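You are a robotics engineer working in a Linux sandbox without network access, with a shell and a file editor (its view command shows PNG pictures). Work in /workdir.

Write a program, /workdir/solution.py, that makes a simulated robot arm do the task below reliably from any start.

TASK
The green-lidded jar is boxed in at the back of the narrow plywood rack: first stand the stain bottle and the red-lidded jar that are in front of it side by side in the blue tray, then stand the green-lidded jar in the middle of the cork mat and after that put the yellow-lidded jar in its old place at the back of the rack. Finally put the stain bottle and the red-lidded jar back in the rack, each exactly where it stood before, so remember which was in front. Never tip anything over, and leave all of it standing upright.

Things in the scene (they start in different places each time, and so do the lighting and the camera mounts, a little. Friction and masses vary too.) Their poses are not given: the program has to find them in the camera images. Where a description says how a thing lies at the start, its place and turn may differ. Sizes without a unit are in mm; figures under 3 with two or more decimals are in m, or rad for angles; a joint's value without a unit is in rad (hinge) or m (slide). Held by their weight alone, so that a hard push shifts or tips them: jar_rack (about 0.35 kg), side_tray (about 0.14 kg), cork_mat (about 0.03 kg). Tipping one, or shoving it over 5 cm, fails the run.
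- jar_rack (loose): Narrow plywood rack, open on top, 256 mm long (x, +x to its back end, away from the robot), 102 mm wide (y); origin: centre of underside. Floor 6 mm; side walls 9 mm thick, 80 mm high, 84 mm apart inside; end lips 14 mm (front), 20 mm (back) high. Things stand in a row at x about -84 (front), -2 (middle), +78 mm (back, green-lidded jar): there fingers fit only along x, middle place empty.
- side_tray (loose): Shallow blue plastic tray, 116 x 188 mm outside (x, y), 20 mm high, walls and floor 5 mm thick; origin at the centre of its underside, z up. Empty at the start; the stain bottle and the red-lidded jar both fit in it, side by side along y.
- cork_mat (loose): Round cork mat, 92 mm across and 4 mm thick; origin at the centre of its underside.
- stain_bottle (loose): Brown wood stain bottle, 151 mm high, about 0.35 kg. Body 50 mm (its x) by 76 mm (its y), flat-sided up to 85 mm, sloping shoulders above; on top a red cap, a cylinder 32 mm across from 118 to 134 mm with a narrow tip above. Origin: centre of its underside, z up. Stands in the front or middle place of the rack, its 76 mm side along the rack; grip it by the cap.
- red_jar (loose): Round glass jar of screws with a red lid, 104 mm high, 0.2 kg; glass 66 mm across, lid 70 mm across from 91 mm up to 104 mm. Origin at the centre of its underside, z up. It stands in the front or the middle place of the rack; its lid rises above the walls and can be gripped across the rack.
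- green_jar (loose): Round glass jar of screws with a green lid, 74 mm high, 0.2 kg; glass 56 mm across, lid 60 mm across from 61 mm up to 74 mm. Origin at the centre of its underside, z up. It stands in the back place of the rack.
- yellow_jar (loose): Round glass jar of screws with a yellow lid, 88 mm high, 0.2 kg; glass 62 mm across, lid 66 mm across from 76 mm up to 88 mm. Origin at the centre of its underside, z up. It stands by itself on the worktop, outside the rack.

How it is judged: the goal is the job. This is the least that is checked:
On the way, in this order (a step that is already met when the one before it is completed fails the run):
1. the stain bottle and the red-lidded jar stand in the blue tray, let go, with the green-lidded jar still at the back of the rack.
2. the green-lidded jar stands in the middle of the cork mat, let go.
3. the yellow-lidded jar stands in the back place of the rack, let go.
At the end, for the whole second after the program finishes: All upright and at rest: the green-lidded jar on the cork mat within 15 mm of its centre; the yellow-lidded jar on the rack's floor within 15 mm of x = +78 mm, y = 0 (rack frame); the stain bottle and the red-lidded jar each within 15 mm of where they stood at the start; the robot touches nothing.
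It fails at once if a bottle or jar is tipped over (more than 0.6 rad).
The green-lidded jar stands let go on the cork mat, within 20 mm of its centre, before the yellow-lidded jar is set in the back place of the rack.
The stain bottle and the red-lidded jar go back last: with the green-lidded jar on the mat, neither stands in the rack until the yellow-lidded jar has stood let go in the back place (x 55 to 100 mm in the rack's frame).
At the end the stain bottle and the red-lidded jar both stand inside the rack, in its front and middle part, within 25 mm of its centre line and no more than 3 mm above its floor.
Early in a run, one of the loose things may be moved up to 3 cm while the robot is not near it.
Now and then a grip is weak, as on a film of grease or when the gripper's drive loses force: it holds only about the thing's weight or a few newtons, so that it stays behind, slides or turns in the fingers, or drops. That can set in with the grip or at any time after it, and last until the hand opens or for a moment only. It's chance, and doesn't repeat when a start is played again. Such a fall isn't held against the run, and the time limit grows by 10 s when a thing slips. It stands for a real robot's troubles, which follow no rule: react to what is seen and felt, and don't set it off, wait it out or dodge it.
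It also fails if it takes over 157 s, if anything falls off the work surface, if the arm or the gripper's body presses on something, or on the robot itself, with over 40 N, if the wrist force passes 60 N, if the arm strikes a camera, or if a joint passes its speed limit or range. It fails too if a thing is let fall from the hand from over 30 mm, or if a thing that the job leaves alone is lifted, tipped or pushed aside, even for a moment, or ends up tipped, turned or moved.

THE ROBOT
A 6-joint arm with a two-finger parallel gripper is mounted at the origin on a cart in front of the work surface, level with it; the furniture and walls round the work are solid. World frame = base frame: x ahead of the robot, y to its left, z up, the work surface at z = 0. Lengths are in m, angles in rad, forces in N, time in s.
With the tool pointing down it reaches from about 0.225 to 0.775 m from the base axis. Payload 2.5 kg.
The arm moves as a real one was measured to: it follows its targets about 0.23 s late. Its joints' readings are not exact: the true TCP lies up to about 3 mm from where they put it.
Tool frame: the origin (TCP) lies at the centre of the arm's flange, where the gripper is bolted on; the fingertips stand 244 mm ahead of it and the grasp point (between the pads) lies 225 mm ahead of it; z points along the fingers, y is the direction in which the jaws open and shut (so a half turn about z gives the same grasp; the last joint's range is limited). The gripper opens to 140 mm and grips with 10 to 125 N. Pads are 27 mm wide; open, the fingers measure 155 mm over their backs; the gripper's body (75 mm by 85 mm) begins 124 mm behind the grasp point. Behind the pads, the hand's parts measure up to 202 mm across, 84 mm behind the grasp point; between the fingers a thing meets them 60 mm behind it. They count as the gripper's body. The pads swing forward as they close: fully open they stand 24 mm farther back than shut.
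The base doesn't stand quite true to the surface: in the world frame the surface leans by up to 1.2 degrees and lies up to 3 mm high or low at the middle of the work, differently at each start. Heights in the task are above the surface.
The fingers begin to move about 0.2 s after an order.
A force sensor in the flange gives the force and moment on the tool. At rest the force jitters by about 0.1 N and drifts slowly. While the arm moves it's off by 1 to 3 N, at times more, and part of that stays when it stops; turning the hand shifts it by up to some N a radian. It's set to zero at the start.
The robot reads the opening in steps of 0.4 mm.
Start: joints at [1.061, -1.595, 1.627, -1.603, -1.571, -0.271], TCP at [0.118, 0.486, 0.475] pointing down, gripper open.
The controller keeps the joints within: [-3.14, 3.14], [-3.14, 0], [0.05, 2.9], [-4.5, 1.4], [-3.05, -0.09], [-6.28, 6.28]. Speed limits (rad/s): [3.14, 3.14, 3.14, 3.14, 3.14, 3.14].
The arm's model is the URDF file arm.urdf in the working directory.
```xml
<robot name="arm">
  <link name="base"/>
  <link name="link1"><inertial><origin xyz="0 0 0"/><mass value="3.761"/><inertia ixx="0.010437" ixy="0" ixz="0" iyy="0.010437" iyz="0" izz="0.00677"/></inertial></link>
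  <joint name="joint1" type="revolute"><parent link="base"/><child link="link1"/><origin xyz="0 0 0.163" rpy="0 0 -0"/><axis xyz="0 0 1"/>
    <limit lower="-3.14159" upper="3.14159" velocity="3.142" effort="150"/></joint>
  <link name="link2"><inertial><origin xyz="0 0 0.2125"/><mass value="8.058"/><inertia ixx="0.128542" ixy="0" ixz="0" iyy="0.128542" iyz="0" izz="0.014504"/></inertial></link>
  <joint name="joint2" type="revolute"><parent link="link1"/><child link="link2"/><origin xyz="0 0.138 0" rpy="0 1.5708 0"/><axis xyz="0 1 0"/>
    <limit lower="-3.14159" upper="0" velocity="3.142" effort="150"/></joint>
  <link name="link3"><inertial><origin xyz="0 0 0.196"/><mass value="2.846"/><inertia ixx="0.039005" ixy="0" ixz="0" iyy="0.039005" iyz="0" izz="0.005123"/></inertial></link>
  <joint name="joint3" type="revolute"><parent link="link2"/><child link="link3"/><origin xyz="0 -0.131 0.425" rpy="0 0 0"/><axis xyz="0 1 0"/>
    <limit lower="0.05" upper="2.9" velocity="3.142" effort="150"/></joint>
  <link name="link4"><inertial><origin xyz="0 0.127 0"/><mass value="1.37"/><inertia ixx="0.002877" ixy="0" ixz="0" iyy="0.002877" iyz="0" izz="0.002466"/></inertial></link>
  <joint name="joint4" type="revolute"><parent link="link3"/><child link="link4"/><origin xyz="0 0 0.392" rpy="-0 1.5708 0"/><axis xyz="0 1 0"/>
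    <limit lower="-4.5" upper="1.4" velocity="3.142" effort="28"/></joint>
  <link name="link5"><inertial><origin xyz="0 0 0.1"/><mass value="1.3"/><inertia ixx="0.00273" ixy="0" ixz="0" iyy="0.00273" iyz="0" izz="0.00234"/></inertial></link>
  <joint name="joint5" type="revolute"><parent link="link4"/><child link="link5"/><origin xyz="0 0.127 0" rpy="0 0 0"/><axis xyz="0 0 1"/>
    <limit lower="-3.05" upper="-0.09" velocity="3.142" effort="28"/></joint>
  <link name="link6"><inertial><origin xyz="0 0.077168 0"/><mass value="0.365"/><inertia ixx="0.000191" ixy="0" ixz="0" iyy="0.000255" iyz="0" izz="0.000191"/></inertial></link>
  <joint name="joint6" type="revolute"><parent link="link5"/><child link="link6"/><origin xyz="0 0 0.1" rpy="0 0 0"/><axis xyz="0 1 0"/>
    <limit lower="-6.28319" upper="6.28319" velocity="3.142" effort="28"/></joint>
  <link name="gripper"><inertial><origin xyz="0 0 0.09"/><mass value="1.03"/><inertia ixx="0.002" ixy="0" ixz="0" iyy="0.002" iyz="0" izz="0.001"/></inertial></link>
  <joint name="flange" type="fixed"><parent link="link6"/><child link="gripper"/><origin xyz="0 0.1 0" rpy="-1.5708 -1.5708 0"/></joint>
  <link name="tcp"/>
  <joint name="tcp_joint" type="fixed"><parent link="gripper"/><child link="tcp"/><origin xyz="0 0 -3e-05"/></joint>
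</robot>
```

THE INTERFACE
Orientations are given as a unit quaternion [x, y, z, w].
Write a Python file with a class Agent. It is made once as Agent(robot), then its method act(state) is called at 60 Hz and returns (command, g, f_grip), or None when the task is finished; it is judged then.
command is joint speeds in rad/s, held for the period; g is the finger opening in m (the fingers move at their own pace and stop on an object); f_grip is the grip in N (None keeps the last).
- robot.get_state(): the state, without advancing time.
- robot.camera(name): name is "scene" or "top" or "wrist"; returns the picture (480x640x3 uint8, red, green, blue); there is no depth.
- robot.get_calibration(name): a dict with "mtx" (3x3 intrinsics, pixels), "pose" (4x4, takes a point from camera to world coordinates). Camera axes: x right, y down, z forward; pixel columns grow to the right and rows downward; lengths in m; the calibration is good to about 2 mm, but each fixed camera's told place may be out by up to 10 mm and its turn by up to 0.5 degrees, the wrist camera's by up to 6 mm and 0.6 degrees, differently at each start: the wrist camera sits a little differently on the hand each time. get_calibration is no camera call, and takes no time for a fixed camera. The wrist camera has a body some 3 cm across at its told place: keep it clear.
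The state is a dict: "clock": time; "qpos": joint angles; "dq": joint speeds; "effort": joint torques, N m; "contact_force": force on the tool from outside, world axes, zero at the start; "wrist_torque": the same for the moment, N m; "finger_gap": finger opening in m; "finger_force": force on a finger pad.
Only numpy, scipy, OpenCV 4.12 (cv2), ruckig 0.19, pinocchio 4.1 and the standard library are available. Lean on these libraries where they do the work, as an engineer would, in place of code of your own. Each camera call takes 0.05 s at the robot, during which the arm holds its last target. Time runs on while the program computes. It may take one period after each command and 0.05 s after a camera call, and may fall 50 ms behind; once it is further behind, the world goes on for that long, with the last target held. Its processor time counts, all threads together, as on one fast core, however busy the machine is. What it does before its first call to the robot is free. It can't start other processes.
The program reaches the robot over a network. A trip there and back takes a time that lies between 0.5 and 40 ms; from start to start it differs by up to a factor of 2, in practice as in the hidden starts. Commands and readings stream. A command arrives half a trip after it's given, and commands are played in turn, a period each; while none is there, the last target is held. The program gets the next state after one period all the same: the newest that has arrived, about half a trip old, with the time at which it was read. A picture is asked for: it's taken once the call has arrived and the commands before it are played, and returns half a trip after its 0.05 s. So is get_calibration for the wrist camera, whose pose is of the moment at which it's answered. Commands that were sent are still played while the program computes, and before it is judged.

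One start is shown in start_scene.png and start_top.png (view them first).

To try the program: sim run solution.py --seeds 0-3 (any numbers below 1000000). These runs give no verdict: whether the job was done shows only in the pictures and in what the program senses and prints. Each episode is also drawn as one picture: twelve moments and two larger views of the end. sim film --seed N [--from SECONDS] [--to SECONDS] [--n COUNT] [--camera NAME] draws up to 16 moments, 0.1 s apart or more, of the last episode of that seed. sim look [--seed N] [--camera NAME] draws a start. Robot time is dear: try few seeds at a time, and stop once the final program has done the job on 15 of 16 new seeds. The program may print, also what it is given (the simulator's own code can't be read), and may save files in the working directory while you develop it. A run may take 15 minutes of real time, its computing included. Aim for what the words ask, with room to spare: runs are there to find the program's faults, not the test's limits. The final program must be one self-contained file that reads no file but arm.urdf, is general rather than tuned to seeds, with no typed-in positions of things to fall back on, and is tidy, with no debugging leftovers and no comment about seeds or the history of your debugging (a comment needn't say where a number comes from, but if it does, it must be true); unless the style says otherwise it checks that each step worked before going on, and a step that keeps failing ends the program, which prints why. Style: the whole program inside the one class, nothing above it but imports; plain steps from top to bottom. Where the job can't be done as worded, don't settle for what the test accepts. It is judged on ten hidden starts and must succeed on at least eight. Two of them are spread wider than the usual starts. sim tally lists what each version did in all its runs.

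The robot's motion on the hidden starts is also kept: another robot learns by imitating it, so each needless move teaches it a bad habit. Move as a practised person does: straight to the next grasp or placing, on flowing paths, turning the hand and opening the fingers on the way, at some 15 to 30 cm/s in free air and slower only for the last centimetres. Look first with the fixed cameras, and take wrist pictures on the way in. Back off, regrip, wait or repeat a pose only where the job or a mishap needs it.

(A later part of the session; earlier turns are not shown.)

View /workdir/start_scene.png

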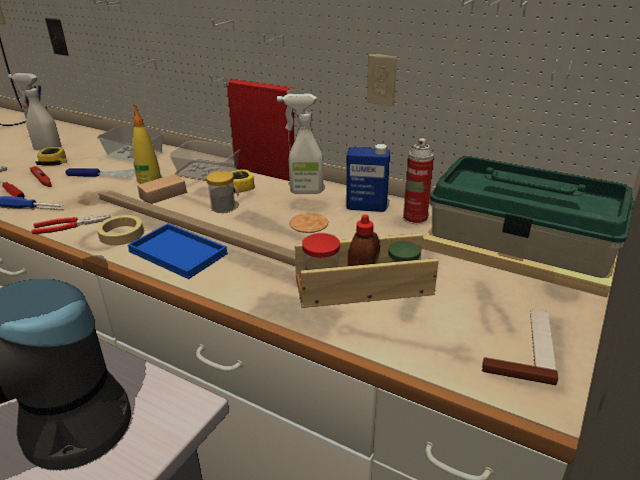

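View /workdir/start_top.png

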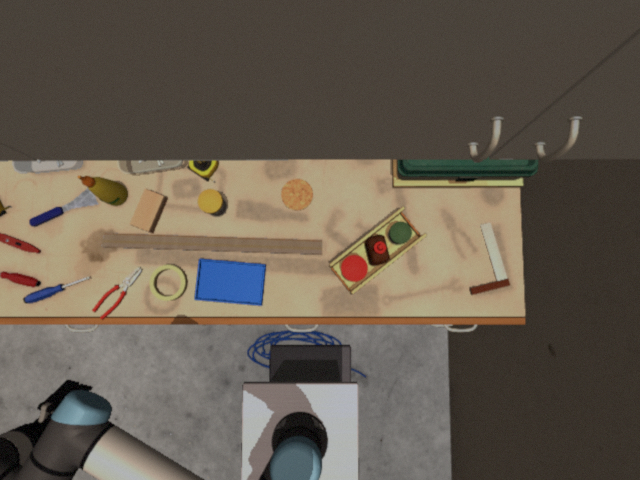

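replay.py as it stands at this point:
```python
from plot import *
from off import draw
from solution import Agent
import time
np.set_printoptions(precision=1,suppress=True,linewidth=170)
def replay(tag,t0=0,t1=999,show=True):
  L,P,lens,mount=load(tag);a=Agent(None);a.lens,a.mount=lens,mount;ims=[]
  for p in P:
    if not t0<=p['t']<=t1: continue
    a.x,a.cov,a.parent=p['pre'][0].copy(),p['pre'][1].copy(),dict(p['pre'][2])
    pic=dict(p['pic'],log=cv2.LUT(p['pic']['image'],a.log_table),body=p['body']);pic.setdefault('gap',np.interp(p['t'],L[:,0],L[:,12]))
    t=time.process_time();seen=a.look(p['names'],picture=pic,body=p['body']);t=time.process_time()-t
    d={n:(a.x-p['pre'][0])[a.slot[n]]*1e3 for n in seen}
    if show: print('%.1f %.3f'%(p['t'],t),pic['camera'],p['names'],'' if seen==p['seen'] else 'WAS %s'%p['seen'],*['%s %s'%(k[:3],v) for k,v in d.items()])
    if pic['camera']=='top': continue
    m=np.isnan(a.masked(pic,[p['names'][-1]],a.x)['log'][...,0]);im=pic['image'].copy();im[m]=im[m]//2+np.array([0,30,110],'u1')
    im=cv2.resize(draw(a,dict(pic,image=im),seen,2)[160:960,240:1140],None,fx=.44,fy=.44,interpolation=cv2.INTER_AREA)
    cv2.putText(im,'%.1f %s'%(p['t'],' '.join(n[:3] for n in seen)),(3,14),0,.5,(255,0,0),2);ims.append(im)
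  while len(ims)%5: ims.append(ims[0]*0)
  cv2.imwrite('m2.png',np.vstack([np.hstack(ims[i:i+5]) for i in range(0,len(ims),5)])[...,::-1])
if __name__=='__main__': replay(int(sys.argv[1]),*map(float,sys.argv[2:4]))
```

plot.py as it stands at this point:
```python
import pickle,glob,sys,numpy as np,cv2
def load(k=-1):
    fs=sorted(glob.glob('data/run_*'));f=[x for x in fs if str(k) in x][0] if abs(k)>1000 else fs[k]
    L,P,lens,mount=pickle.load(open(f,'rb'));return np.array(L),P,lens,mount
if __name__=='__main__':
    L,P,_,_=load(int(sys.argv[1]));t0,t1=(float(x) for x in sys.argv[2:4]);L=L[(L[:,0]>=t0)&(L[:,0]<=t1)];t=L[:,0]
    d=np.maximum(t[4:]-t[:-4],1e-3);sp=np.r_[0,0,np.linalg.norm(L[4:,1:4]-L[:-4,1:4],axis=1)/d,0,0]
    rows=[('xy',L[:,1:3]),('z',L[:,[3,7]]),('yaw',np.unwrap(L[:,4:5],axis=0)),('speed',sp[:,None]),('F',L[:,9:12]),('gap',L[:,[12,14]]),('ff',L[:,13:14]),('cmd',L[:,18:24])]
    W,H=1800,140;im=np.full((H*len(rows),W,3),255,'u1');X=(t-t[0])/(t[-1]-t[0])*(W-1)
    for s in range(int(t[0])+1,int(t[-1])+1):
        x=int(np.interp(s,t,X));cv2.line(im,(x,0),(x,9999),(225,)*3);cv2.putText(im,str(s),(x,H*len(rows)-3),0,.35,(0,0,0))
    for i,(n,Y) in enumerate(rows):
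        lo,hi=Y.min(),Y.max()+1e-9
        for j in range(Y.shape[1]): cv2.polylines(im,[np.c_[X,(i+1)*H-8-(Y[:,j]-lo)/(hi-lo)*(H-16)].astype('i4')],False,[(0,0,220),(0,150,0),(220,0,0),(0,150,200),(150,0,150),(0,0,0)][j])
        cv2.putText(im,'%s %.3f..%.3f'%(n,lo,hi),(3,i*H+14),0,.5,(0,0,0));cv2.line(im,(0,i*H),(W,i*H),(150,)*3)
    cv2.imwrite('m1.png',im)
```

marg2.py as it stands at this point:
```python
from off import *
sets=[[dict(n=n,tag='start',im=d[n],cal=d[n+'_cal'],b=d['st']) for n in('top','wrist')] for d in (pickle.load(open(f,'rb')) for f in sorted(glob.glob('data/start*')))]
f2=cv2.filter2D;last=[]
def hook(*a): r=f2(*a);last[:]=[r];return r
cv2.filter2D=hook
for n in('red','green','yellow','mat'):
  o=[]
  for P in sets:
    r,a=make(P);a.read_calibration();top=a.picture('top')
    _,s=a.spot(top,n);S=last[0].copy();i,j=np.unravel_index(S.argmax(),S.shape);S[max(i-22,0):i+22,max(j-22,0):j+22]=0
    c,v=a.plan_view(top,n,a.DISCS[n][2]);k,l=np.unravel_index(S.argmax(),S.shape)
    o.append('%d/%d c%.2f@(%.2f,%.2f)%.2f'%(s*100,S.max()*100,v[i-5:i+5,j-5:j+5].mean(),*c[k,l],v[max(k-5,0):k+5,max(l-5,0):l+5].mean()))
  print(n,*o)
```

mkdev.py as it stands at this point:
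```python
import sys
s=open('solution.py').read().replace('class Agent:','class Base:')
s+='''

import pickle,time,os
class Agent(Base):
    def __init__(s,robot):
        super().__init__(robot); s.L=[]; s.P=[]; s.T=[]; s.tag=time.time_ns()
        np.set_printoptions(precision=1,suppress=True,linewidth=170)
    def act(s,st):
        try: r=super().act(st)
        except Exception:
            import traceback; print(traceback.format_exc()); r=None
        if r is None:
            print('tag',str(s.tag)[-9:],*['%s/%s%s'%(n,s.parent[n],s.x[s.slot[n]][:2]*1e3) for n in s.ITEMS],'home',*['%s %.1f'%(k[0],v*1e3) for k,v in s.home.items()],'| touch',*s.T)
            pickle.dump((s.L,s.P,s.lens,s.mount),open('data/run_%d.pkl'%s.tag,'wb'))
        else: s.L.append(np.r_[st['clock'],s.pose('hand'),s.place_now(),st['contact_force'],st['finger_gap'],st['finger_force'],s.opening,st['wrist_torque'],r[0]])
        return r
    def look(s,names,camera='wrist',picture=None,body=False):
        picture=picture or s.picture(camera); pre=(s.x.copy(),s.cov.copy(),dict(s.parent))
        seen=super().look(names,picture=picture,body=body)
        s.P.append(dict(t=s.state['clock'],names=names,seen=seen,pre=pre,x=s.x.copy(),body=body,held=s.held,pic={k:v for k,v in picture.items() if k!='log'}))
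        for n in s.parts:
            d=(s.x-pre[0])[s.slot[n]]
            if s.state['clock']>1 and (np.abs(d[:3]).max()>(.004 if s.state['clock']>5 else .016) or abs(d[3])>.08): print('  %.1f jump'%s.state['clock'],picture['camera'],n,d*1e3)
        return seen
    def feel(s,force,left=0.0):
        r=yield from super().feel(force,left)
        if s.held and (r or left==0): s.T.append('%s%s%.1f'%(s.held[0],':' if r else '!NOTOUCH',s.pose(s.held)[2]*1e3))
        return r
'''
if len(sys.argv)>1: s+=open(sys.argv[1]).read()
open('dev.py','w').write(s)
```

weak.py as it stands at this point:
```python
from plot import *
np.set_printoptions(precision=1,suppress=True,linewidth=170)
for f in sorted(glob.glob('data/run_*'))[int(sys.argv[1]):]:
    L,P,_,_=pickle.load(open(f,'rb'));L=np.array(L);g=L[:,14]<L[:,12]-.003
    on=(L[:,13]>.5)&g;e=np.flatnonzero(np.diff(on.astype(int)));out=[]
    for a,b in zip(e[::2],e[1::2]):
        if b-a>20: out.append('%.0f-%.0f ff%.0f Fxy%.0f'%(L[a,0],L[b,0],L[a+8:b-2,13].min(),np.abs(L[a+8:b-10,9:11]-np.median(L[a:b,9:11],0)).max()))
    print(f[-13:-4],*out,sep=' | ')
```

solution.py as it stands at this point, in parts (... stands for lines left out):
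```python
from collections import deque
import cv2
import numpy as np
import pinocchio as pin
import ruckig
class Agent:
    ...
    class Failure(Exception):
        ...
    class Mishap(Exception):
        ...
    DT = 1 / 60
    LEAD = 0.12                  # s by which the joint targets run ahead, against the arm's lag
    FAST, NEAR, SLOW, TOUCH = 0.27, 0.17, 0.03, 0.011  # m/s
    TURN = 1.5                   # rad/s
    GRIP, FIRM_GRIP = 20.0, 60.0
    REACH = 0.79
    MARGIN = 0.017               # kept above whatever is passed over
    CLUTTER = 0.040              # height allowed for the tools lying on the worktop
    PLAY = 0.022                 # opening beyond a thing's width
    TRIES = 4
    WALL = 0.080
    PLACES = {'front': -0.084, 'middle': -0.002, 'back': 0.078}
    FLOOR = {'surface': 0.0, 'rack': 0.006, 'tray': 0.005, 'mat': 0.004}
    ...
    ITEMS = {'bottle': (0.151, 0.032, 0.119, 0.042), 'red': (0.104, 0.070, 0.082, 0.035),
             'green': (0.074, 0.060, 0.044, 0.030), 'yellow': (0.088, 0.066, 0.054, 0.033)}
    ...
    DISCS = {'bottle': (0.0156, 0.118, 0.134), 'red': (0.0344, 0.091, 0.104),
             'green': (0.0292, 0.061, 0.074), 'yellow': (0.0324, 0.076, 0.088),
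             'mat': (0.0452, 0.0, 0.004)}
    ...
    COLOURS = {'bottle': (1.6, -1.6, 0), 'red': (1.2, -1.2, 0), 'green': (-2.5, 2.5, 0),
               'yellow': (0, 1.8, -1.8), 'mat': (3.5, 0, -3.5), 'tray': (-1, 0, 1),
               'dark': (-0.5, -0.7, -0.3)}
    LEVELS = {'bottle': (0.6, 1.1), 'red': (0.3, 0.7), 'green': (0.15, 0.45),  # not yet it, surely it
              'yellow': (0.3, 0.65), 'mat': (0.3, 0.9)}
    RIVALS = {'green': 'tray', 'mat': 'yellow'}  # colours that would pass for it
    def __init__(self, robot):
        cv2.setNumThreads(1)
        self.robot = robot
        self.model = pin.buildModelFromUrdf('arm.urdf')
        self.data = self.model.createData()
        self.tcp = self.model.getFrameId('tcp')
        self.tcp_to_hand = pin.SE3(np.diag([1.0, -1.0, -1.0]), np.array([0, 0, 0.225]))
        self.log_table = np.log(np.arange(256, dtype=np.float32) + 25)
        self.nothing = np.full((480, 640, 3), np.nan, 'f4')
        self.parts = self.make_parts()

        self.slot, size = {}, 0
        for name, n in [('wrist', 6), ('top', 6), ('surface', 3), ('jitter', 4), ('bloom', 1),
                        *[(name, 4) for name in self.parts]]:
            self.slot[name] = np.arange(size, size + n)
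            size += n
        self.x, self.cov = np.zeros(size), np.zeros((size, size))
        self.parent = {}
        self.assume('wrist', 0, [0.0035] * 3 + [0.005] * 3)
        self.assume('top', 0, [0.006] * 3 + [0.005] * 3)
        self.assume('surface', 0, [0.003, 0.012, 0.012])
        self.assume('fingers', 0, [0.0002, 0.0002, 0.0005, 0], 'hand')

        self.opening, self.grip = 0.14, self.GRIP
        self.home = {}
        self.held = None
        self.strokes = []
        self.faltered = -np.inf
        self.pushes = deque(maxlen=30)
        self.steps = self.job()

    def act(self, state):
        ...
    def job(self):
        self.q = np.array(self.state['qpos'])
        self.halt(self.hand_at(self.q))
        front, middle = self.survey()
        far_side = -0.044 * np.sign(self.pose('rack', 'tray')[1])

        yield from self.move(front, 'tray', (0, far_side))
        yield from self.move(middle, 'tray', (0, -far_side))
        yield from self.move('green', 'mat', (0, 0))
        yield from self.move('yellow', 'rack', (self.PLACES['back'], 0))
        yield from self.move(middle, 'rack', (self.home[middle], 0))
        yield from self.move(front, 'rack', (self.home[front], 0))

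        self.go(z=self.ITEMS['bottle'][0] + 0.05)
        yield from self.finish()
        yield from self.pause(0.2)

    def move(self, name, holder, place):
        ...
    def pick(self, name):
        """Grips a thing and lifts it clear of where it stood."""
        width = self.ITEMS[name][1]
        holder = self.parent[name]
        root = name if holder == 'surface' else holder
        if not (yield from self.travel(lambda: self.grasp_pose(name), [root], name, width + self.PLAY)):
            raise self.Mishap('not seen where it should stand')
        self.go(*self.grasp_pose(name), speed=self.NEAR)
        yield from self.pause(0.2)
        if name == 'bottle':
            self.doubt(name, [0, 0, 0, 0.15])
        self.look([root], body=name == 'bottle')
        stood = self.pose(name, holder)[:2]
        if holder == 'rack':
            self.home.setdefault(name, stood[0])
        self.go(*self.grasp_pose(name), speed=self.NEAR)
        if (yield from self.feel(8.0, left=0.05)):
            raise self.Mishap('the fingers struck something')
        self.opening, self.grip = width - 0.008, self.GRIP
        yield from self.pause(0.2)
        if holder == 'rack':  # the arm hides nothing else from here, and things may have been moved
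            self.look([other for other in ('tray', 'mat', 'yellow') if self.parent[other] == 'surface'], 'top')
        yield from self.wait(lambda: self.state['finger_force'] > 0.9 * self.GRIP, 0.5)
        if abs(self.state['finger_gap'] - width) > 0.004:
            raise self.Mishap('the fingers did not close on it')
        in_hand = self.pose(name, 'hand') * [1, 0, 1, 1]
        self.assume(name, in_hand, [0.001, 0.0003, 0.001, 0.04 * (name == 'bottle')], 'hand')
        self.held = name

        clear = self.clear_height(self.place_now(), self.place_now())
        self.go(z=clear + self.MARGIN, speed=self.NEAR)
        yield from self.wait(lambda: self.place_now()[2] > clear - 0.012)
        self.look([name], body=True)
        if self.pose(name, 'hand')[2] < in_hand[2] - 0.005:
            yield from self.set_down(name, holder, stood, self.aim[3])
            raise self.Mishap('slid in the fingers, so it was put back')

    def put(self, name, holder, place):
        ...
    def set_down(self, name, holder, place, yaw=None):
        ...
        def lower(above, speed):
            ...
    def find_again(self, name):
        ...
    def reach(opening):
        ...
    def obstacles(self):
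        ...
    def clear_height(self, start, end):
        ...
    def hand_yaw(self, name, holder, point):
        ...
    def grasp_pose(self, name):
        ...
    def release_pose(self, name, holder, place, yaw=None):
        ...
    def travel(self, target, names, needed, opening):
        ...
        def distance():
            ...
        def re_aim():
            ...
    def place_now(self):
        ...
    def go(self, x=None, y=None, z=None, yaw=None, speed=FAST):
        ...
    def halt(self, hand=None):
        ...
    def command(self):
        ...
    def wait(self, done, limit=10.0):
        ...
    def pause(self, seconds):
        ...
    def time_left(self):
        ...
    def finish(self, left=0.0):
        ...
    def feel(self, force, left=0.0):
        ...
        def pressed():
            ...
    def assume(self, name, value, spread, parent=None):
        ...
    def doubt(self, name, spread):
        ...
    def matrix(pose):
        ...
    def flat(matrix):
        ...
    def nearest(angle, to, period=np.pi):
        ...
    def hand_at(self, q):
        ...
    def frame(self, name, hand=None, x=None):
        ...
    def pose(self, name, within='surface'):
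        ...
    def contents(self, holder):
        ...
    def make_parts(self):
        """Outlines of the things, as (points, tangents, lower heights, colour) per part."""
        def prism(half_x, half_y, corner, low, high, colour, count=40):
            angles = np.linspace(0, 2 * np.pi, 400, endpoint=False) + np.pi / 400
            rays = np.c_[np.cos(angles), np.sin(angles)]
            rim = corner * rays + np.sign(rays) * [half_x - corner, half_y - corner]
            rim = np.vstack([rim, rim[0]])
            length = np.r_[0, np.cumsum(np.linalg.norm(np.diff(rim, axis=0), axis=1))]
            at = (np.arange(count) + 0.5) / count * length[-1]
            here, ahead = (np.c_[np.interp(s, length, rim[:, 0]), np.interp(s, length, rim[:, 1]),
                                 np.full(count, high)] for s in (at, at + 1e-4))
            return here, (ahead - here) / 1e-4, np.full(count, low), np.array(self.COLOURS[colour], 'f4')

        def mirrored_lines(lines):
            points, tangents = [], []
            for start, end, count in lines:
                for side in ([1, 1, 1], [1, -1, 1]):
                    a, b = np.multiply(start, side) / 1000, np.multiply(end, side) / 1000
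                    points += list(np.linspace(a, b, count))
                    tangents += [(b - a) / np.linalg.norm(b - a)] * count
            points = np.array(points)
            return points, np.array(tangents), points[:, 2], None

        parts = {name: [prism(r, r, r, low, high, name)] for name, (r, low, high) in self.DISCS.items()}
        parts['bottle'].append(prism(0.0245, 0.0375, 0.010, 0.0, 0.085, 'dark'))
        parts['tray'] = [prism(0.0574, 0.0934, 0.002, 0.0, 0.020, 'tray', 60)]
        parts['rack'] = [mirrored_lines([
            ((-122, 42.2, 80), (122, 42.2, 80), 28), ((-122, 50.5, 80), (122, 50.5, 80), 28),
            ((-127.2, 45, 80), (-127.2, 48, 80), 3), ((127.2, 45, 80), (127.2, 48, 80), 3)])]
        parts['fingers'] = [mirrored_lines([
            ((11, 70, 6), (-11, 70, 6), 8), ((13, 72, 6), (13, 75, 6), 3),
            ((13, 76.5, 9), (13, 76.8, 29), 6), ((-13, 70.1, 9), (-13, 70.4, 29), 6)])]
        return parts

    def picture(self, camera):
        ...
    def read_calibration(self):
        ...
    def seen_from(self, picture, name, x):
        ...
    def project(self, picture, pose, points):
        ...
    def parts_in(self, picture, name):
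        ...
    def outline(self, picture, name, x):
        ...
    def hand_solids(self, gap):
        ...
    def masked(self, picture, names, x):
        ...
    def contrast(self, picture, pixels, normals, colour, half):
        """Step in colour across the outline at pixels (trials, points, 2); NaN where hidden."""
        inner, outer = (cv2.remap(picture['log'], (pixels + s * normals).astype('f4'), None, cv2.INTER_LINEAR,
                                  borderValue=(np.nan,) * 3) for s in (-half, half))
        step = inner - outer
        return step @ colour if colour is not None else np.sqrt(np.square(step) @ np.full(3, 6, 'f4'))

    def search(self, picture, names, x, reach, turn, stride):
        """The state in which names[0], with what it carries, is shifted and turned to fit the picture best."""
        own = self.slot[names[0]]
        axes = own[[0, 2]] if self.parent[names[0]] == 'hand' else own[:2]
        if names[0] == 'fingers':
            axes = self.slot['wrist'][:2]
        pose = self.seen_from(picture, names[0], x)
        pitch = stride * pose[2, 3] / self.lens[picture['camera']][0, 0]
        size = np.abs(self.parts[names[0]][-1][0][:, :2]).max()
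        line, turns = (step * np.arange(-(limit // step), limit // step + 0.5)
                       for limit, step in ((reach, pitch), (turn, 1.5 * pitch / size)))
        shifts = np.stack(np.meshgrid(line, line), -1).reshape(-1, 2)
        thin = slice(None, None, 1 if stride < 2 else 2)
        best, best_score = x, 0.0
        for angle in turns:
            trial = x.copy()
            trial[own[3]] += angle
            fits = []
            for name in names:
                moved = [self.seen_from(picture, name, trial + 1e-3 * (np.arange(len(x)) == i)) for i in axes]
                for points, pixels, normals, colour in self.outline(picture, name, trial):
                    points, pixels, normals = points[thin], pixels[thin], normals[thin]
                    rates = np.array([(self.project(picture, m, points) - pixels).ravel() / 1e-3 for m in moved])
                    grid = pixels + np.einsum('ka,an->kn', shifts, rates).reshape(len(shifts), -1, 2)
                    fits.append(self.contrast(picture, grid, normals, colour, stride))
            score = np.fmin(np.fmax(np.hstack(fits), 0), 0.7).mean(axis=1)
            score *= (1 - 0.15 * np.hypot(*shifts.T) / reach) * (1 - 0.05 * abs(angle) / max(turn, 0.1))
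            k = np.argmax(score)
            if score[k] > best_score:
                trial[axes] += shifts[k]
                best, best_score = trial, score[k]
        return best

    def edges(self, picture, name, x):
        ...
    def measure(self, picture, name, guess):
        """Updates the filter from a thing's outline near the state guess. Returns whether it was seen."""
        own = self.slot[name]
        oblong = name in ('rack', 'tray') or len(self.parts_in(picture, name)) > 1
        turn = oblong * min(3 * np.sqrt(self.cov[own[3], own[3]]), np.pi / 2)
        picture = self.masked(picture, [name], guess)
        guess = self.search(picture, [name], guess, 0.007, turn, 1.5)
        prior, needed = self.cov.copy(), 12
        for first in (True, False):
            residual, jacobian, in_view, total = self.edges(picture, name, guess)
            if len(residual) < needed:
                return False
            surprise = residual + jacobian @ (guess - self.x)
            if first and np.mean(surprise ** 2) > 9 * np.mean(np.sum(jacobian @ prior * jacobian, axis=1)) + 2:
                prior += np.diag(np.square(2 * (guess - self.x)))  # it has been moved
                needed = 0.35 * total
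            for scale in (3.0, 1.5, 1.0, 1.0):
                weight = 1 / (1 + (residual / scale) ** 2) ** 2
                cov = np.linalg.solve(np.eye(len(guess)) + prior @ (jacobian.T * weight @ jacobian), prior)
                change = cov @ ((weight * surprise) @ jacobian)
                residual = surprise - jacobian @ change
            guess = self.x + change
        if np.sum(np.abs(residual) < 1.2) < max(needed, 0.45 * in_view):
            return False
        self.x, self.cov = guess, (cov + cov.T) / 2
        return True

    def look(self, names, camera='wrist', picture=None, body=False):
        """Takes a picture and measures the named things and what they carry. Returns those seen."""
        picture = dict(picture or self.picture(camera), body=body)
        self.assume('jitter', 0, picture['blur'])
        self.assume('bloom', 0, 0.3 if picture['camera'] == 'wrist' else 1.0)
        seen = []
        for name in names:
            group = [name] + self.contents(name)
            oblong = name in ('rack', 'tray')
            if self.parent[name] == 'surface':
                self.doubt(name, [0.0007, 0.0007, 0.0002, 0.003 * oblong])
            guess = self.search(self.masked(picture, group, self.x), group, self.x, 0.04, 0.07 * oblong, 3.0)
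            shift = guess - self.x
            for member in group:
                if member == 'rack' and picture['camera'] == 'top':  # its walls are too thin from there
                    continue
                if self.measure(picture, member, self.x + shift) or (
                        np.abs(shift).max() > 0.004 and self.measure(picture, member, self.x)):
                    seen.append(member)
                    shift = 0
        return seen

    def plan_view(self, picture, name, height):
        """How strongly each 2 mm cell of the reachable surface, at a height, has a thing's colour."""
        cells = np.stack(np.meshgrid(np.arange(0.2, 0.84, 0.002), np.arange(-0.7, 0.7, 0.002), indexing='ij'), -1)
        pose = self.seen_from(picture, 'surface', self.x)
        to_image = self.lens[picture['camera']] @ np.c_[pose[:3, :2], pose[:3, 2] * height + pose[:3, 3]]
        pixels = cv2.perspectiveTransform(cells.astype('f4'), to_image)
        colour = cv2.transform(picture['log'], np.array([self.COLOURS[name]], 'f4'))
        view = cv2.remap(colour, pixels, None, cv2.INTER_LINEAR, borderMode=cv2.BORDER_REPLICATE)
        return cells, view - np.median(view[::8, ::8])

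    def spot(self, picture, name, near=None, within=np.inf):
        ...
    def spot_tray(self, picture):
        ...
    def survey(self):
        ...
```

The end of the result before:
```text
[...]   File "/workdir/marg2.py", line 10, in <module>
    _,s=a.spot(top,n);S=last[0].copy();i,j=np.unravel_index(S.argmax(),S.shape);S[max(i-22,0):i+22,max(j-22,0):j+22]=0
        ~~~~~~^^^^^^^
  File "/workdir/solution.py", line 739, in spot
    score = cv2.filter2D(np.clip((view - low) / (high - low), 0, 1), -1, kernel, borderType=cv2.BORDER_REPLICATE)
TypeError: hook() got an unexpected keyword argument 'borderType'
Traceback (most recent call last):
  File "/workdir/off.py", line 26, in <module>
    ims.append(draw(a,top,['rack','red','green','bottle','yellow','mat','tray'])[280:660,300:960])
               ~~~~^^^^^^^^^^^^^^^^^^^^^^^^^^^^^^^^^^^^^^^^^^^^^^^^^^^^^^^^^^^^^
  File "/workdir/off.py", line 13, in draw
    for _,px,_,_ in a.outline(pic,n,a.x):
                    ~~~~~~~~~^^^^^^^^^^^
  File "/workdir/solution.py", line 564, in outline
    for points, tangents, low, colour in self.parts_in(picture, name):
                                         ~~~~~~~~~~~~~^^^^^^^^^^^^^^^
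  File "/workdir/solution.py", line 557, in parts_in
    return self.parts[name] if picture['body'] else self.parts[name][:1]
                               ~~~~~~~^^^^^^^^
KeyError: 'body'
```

```bash
cd /workdir; wc -l solution.py; sed -i 's/def hook(\*a): r=f2(\*a)/def hook(*a,**k): r=f2(*a,**k)/' marg2.py; python marg2.py | sed 's/ c[0-9.]*@[^ ]*//g'; python replay.py 309556753 0 6.5; cp m2.png m1.png; python replay.py 344802869 0 8.5; python -c "
import cv2,numpy as np
cv2.imwrite('m1.png',np.vstack([cv2.imread('m1.png'),cv2.imread('m2.png')]))"
```

View /workdir/m1.png

```text
785 solution.py
red 93/34 89/29 93/31 91/29 93/39 94/24 92/44 93/30 95/26 93/34 89/35 93/36
green 92/15 92/11 92/22 92/17 92/38 93/31 94/38 92/16 94/17 89/10 93/20 92/25
yellow 94/40 95/35 95/39 95/40 95/32 94/34 95/41 94/42 94/38 94/30 95/30 95/30
mat 94/53 92/45 96/59 95/39 88/51 95/56 96/64 95/57 95/53 94/60 95/52 94/57
0.0 0.030 top ['rack', 'tray', 'yellow', 'mat']  bot [   0.5    0.6   -0.  -501. ] red [-0.8 -1.3 -0.   0. ] gre [ 0.4  0.6 -0.   0. ] tra [-1.6  1.   0.  -0.6] yel [ 0.3  0.  -0.   0. ] mat [-0.4  0.2 -0.   0. ]
0.0 0.006 wrist ['fingers']  fin [ 0.  0. -0.  0.]
3.0 0.034 wrist ['rack']  rac [-5.   5.4 -0.1 10.8]
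3.4 0.030 wrist ['rack']  rac [-0.4  0.1  0.1 -5.6]
4.2 0.021 wrist ['bottle']  bot [ 0.9 -2.   5.1 12.7]
4.2 0.027 wrist ['rack']  rac [-1.1  1.9  0.1 -1.8] bot [ 1.5 -0.   0.8  2.5]
4.2 0.026 wrist ['rack']  rac [0.1 0.1 0.  0.5] bot [-0.1  0.   0.2  1. ]
4.8 0.036 wrist ['rack']  rac [ 0.1 -0.3  0.   0.4] bot [-0.   0.   0.2  3.5]
5.5 0.012 top ['tray', 'mat', 'yellow']  tra [ 0.   0.1 -0.   0. ] mat [-17.5  -5.1   0.    0. ] yel [ 0.2  0.2 -0.   0. ]
6.2 0.007 wrist ['bottle']  bot [ 0.2 -0.  -0.2 -6.4]
0.0 0.033 top ['rack', 'tray', 'yellow', 'mat']  bot [   1.8   -0.4    0.  -477.4] red [1.2 0.8 0.  0. ] gre [-3.  -0.4 -0.   0. ] tra [ 0.1  1.2  0.  -2.5] yel [ 1.4  2.3 -0.   0. ] mat [ 1.3  0.9 -0.1  0. ]
0.0 0.007 wrist ['fingers']  fin [-0.  0.  0.  0.]
3.4 0.037 wrist ['rack']  rac [ 0.2  3.1 -0.  -3.8]
3.7 0.028 wrist ['rack']  rac [-0.   1.4  0.1 -1.4]
4.6 0.022 wrist ['bottle']  bot [ 1.7 -2.6  1.3 17.3]
4.6 0.028 wrist ['rack']  rac [-0.6  0.9 -0.  -2.7] bot [-0.4 -0.  -0.5 -2. ]
4.6 0.026 wrist ['rack']  rac [0.  0.1 0.  0.4] bot [ 0.1 -0.  -0.3 -1.8]
5.2 0.039 wrist ['rack']  rac [ 0.4 -0.3 -0.2  0.9] bot [ 0.5 -0.4 -0.8 -9.4]
5.9 0.011 top ['tray', 'mat', 'yellow']  tra [-28.5   1.1   0.1  -0.3] mat [-0.3  0.1 -0.   0. ] yel [-0.6  0.1 -0.   0. ]
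6.6 0.008 wrist ['bottle']  bot [  0.5   0.   -0.3 -11.9]
8.0 0.015 wrist ['bottle', 'tray']  bot [-0.   0.  -0.1 -0.5] tra [ 8.7 -5.5  0.2  3.2]
```

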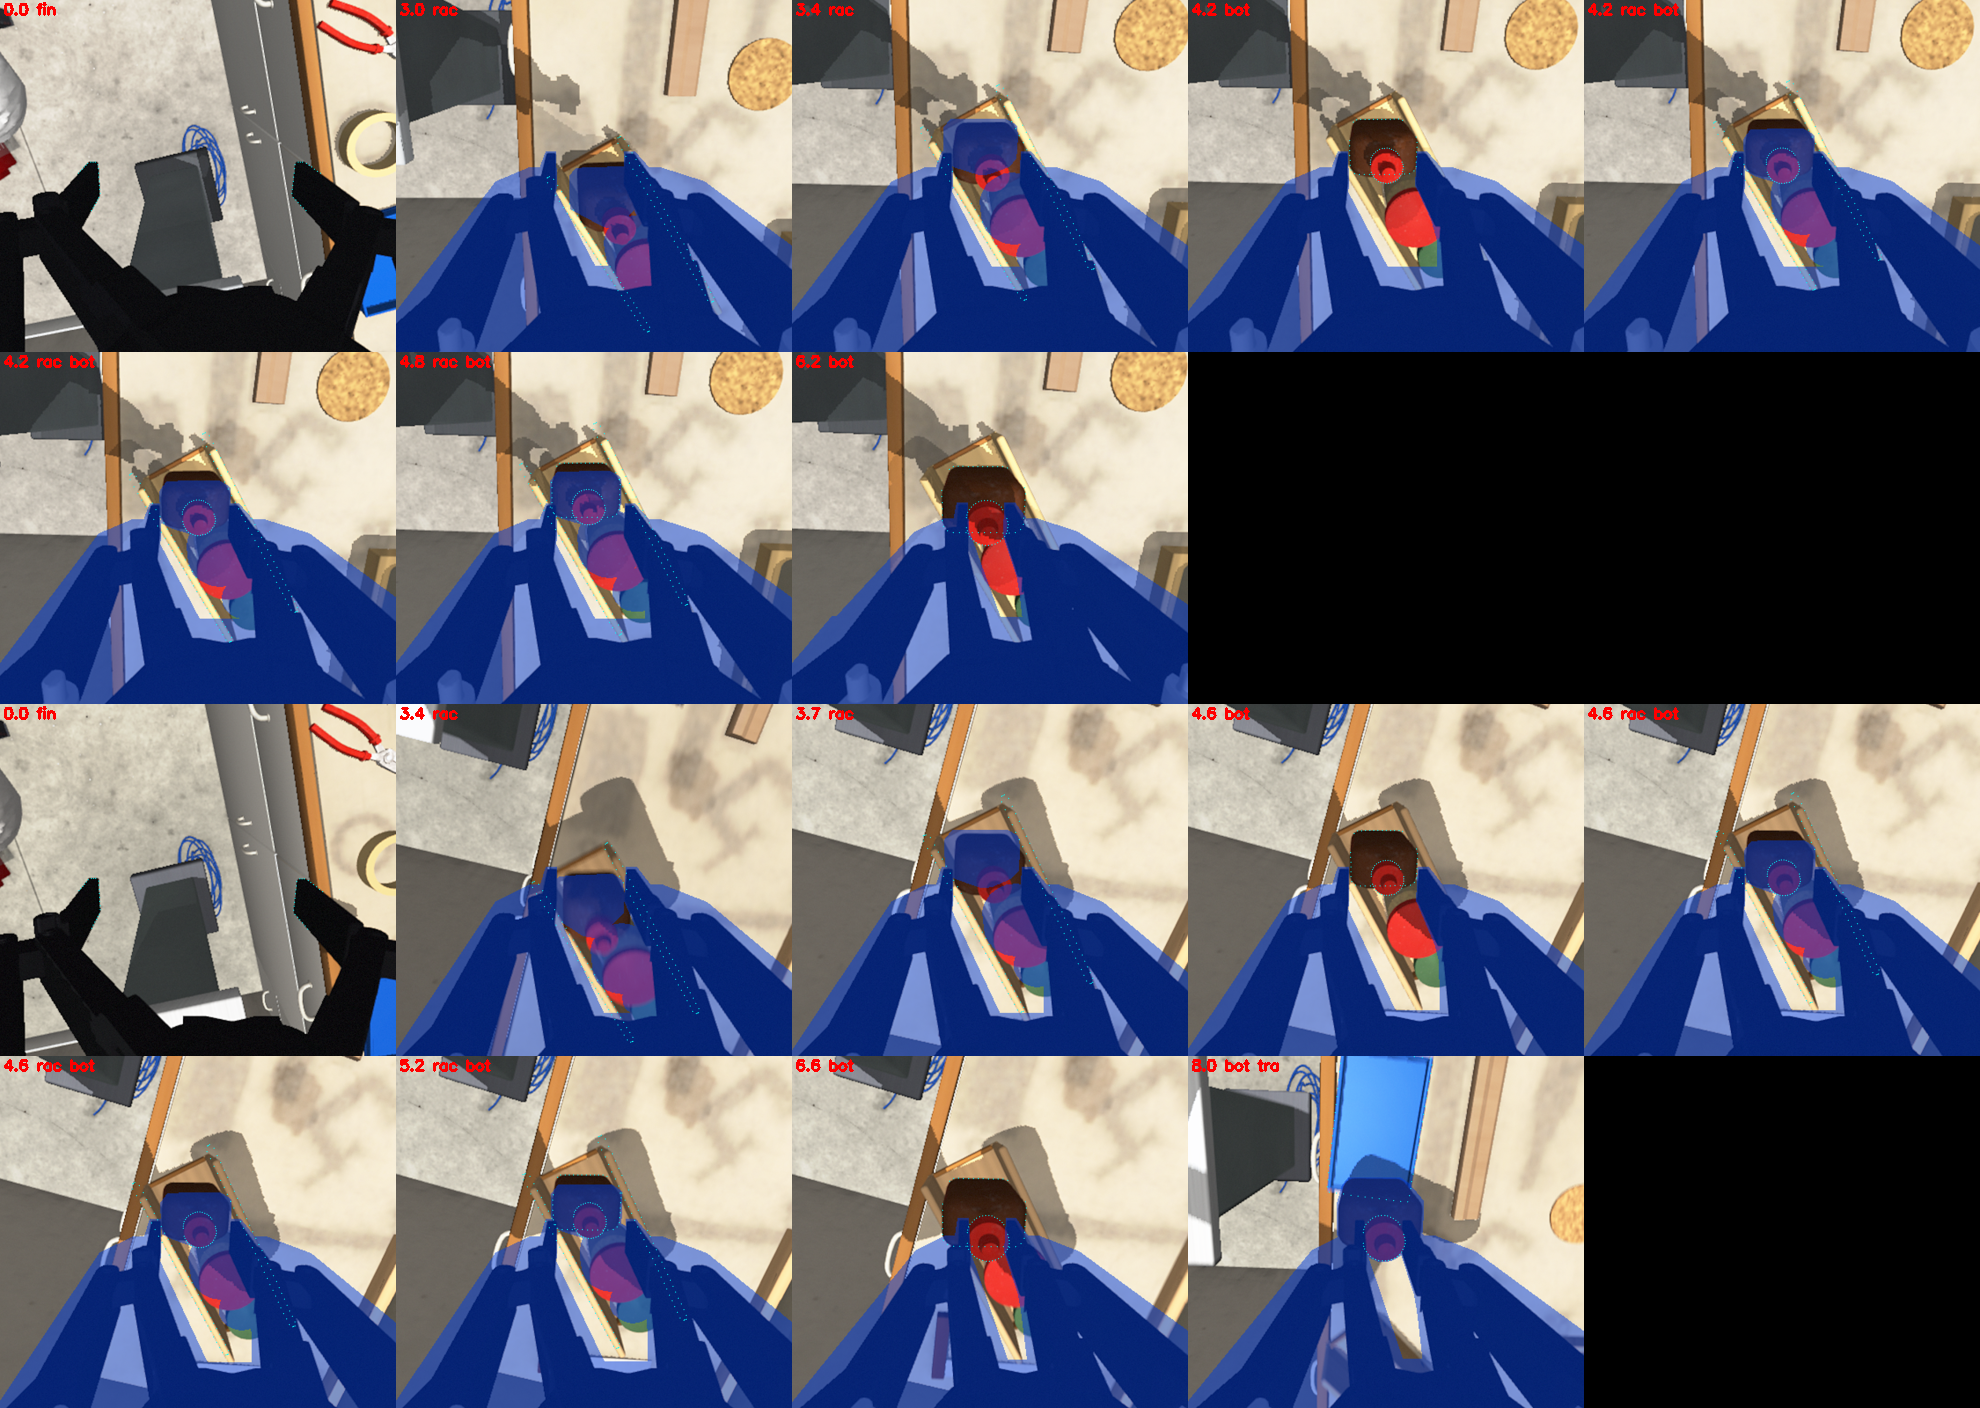

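```bash
cd /workdir; python - <<'E'
s=open('solution.py').read()
def rep(a,b):
    global s
    assert s.count(a)==1,(s.count(a),a)
    s=s.replace(a,b)
def span(a,b,new):
    global s
    i=s.index(a);j=s.index(b,i);s=s[:i]+new+s[j:]
span("        parts['rack'] = [mirrored_lines([","        parts['fingers']","""        parts['rack'] = [mirrored_lines([((-122, y, 80), (122, y, 80), 28) for y in (42.2, 50.5)])]
""")
span("    def search(self","        pose = self.seen_from(picture, names[0], x)","""    def search(self, picture, mover, names, x, reach, turn, stride):
        \"\"\"The state in which mover is shifted and turned so that the named things fit the picture best.\"\"\"
        own = self.slot[mover]
        axes = own[[0, 2]] if self.parent[mover] == 'hand' else own[:2]
        if mover == 'fingers':
            axes = self.slot['wrist'][:2]
""")
rep("self.parts[names[0]][-1][0][:, :2]","self.parts[mover][-1][0][:, :2]")
rep("score = np.fmin(np.fmax(np.hstack(fits), 0), 0.7).mean(axis=1)","score = np.nan_to_num(np.clip(np.hstack(fits), 0, 0.7), nan=0.2).mean(axis=1)")
rep("        shifts = np.stack(np.meshgrid(line, line), -1).reshape(-1, 2)\n","""        shifts = np.stack(np.meshgrid(line, line), -1).reshape(-1, 2)
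        if names == ['rack']:  # its walls say nothing about its place along them
            shifts = np.outer(line, self.matrix(x[own])[:2, 1])
""")
rep("guess = self.search(picture, [name], guess,","guess = self.search(picture, name, [name], guess,")
span("            group = [name] + self.contents(name)","    def plan_view","""            oblong = name in ('rack', 'tray')
            if self.parent[name] == 'surface':
                self.doubt(name, [0.0007, 0.0007, 0.0002, 0.003 * oblong])
            group = [name] * (name != 'rack') + self.contents(name)  # the rack is traced by the lids in it
            shift = 0
            if group:
                clear = self.masked(picture, group, self.x)
                shift = self.search(clear, name, group, self.x, 0.04, 0.07 * oblong, 3.0) - self.x
            for member in group:
                if self.measure(picture, member, self.x + shift):
                    seen.append(member)
                    shift = 0
            if np.abs(shift).max() > 0.004:
                seen += [member for member in group if self.measure(picture, member, self.x)]
            if name == 'rack' and picture['camera'] == 'wrist' and self.measure(picture, name, self.x):
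                seen.append(name)
        return seen

""")
rep("""        if holder == 'rack':
            self.home.setdefault(name, stood[0])
""","")
rep("        self.home = {}\n","")
rep("        far_side = ","        self.home = {name: (self.pose(name, 'rack')[0], 0) for name in (front, middle, 'green')}\n        far_side = ")
rep("(self.PLACES['back'], 0))","self.home['green'])")
rep("(self.home[middle], 0))","self.home[middle])")
rep("(self.home[front], 0))","self.home[front])")
rep("TRIES = 4","TRIES = 5")
open('solution.py','w').write(s)
s=open('mkdev.py').read().replace("(k[0],v*1e3)","(k[0],v[0]*1e3)");open('mkdev.py','w').write(s)
E
cat > seq.py <<'E'
# sequential re-filtering of the first looks of every logged run, up to the first grip
from plot import *
from solution import Agent
np.set_printoptions(precision=1,suppress=True,linewidth=190)
for f in sorted(glob.glob('data/run_*'))[1:]:
    L,P,lens,mount=pickle.load(open(f,'rb'));L=np.array(L);a=Agent(None);a.lens,a.mount=lens,mount
    a.x,a.cov,a.parent=P[0]['pre'][0].copy(),P[0]['pre'][1].copy(),dict(P[0]['pre'][2]);o=[]
    for i,p in enumerate(P):
        if i>1 and (p['names']!=['rack']): break
        pic=dict(p['pic'],log=cv2.LUT(p['pic']['image'],a.log_table));pic.setdefault('gap',np.interp(p['t'],L[:,0],L[:,12]))
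        x=a.x.copy();seen=a.look(p['names'],picture=pic,body=p['body'])
        if i==0: a.doubt('bottle',[0,0,0,.1]);h=np.array([a.x[a.slot[n]][0] for n in('bottle','red','green')])
        if i>1: o.append('%s %s'%(''.join(n[:2] for n in seen),(a.x-x)[a.slot['rack']][[0,1,3]]*1e3))
    print(f[-13:-4],*o,h*1e3,np.array([a.x[a.slot[n]][0] for n in('bottle','red','green')])*1e3,np.array([a.x[a.slot[n]][1] for n in('bottle','red','green')])*1e3)
E
python seq.py; python replay.py 455091402 30 32
```

```text
662779839 rera [-2.8 -3.1 -0.3] borera [ 0.1 -0.6  2.3] [ -2.3 -83.4  77.6] [ -2.3 -83.6  78.2] [ 1.5 -1.  -0.6]
682383838 bo [  7.  -10.4   0.9] boregrra [ 1.3 -3.8 -8.6] [-83.7  -1.9  77.6] [-83.6  -2.1  77.9] [-1.8 -0.2  0.4]
810526052 borera [ 2.5  6.6 11.3] borera [ 0.6 -0.5  2.3] [-83.5  -0.7  76.2] [-83.6  -0.5  76.5] [ 1.2 -1.4 -0.3]
941439654 rera [ 0.1  3.7 35. ] borera [-0.2 -0.1  2. ] [ -2.  -85.4  79.4] [ -2.4 -84.6  78.7] [-1.4  3.  -2.2]
022220539 rera [ 2.7 -0.8 26.3] borera [ 0.8 -0.7  5.5] [ -2.7 -83.8  78.5] [ -2.8 -83.8  78.4] [ 1.7  1.5 -2.4]
150142942 bo [10.3 -5.9  2. ] borera [ 1.3 -1.   2.6] [-82.   -1.1  75.1] [-81.9  -1.2  75. ] [-1.7  0.7 -0.8]
491882279 borera [ 1.8  0.7 16.1] borera [-0.4 -0.6 -2.3] [ -2.9 -82.5  77.5] [ -3.2 -81.9  77.1] [ 0.3  0.9 -0.7]
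394044356 rera [ 4.6  1.8 13.4] borera [-0.2  0.7  4.6] [ -2.  -82.9  76.9] [ -2.4 -82.3  76.5] [-0.5  1.  -1. ]
597783893 rera [ 2.7 -0.7 26.3] borera [ 0.8 -0.7  4.9] [ -2.7 -83.8  78.5] [ -2.8 -83.9  78.5] [ 1.7  1.5 -2.4]
126504656 rera [ 0.1  3.5 34.7] borera [-0.2  0.   2. ] [ -2.  -85.4  79.4] [ -2.4 -84.6  78.7] [-1.3  2.9 -2.2]
325157638 rera [ 4.4  8.6 -5.3] borera [ 0.1 -0.   2.3] [ -0.6 -86.9  79.4] [ -0.9 -86.2  78.9] [ 0.8 -1.2  0.1]
325157688 borera [ 3.9  3.5 10. ] boregrra [ 0.4 -0.5  1. ] [ -1. -83.  76.] [ -1.2 -82.8  75.8] [0.3 1.  1.7]
477466049 bo [-6.6 -6.4 -0.6] borera [-1.  -2.4 25.4] [-81.2  -2.6  75.9] [-80.9  -2.8  75.4] [ 1.9  3.  -1.1]
511494917 rera [ 5.5  2.8 -9.7] borera [ 0.5 -0.9  3. ] [ -1.6 -85.   78.6] [ -1.8 -84.9  78.4] [-1.2 -0.7  1.8]
549231079 bo [ 8.7 -8.8  1. ] borera [  1.3  -3.5 -16.3] [-84.3  -2.1  78.5] [-84.4  -2.   78.7] [-1.4  0.8  1.1]
898117824 borera [  5.8   1.4 -11.9] borera [ 0.8 -1.3  1.2] [ -3.4 -82.1  77.5] [ -3.5 -81.9  77.5] [ 1.3 -1.5  0.7]
344802869 bore [14.8 -9.9  1.9] borera [-1.5  0.5 -9. ] [-82.2  -0.8  75. ] [-82.4  -0.6  75.3] [-0.3  1.8  1. ]
373146571 bore [-3.7  3.   2.5] borera [ 0.9 -0.5 13.7] [-85.2   0.2  77.1] [-85.1   0.   77.4] [ 1.4 -1.8 -0.4]
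309556753 bo [ 4.  -8.7  0.4] borera [ 0.8 -2.5  5.2] [-83.5  -2.8  78.4] [-83.7  -2.6  78.6] [ 0.6 -1.6 -0. ]
455091402 bore [ 5.  -5.1 -1.8] boregrra [-1.5 -1.1  3.5] [-84.   -0.6  76.8] [-84.2  -0.   76.3] [-0.4  2.9  0.3]
30.8 0.026 wrist ['tray']  tra [-0.1  0.2  0.1 -2.2] red [0.2 0.1 0.1 0. ]
31.4 0.023 wrist ['tray']  tra [ 0.2  0.5  0.1 -2.3] bot [-0.   0.1  0.   0.7] red [0.  4.8 0.  0. ]
```

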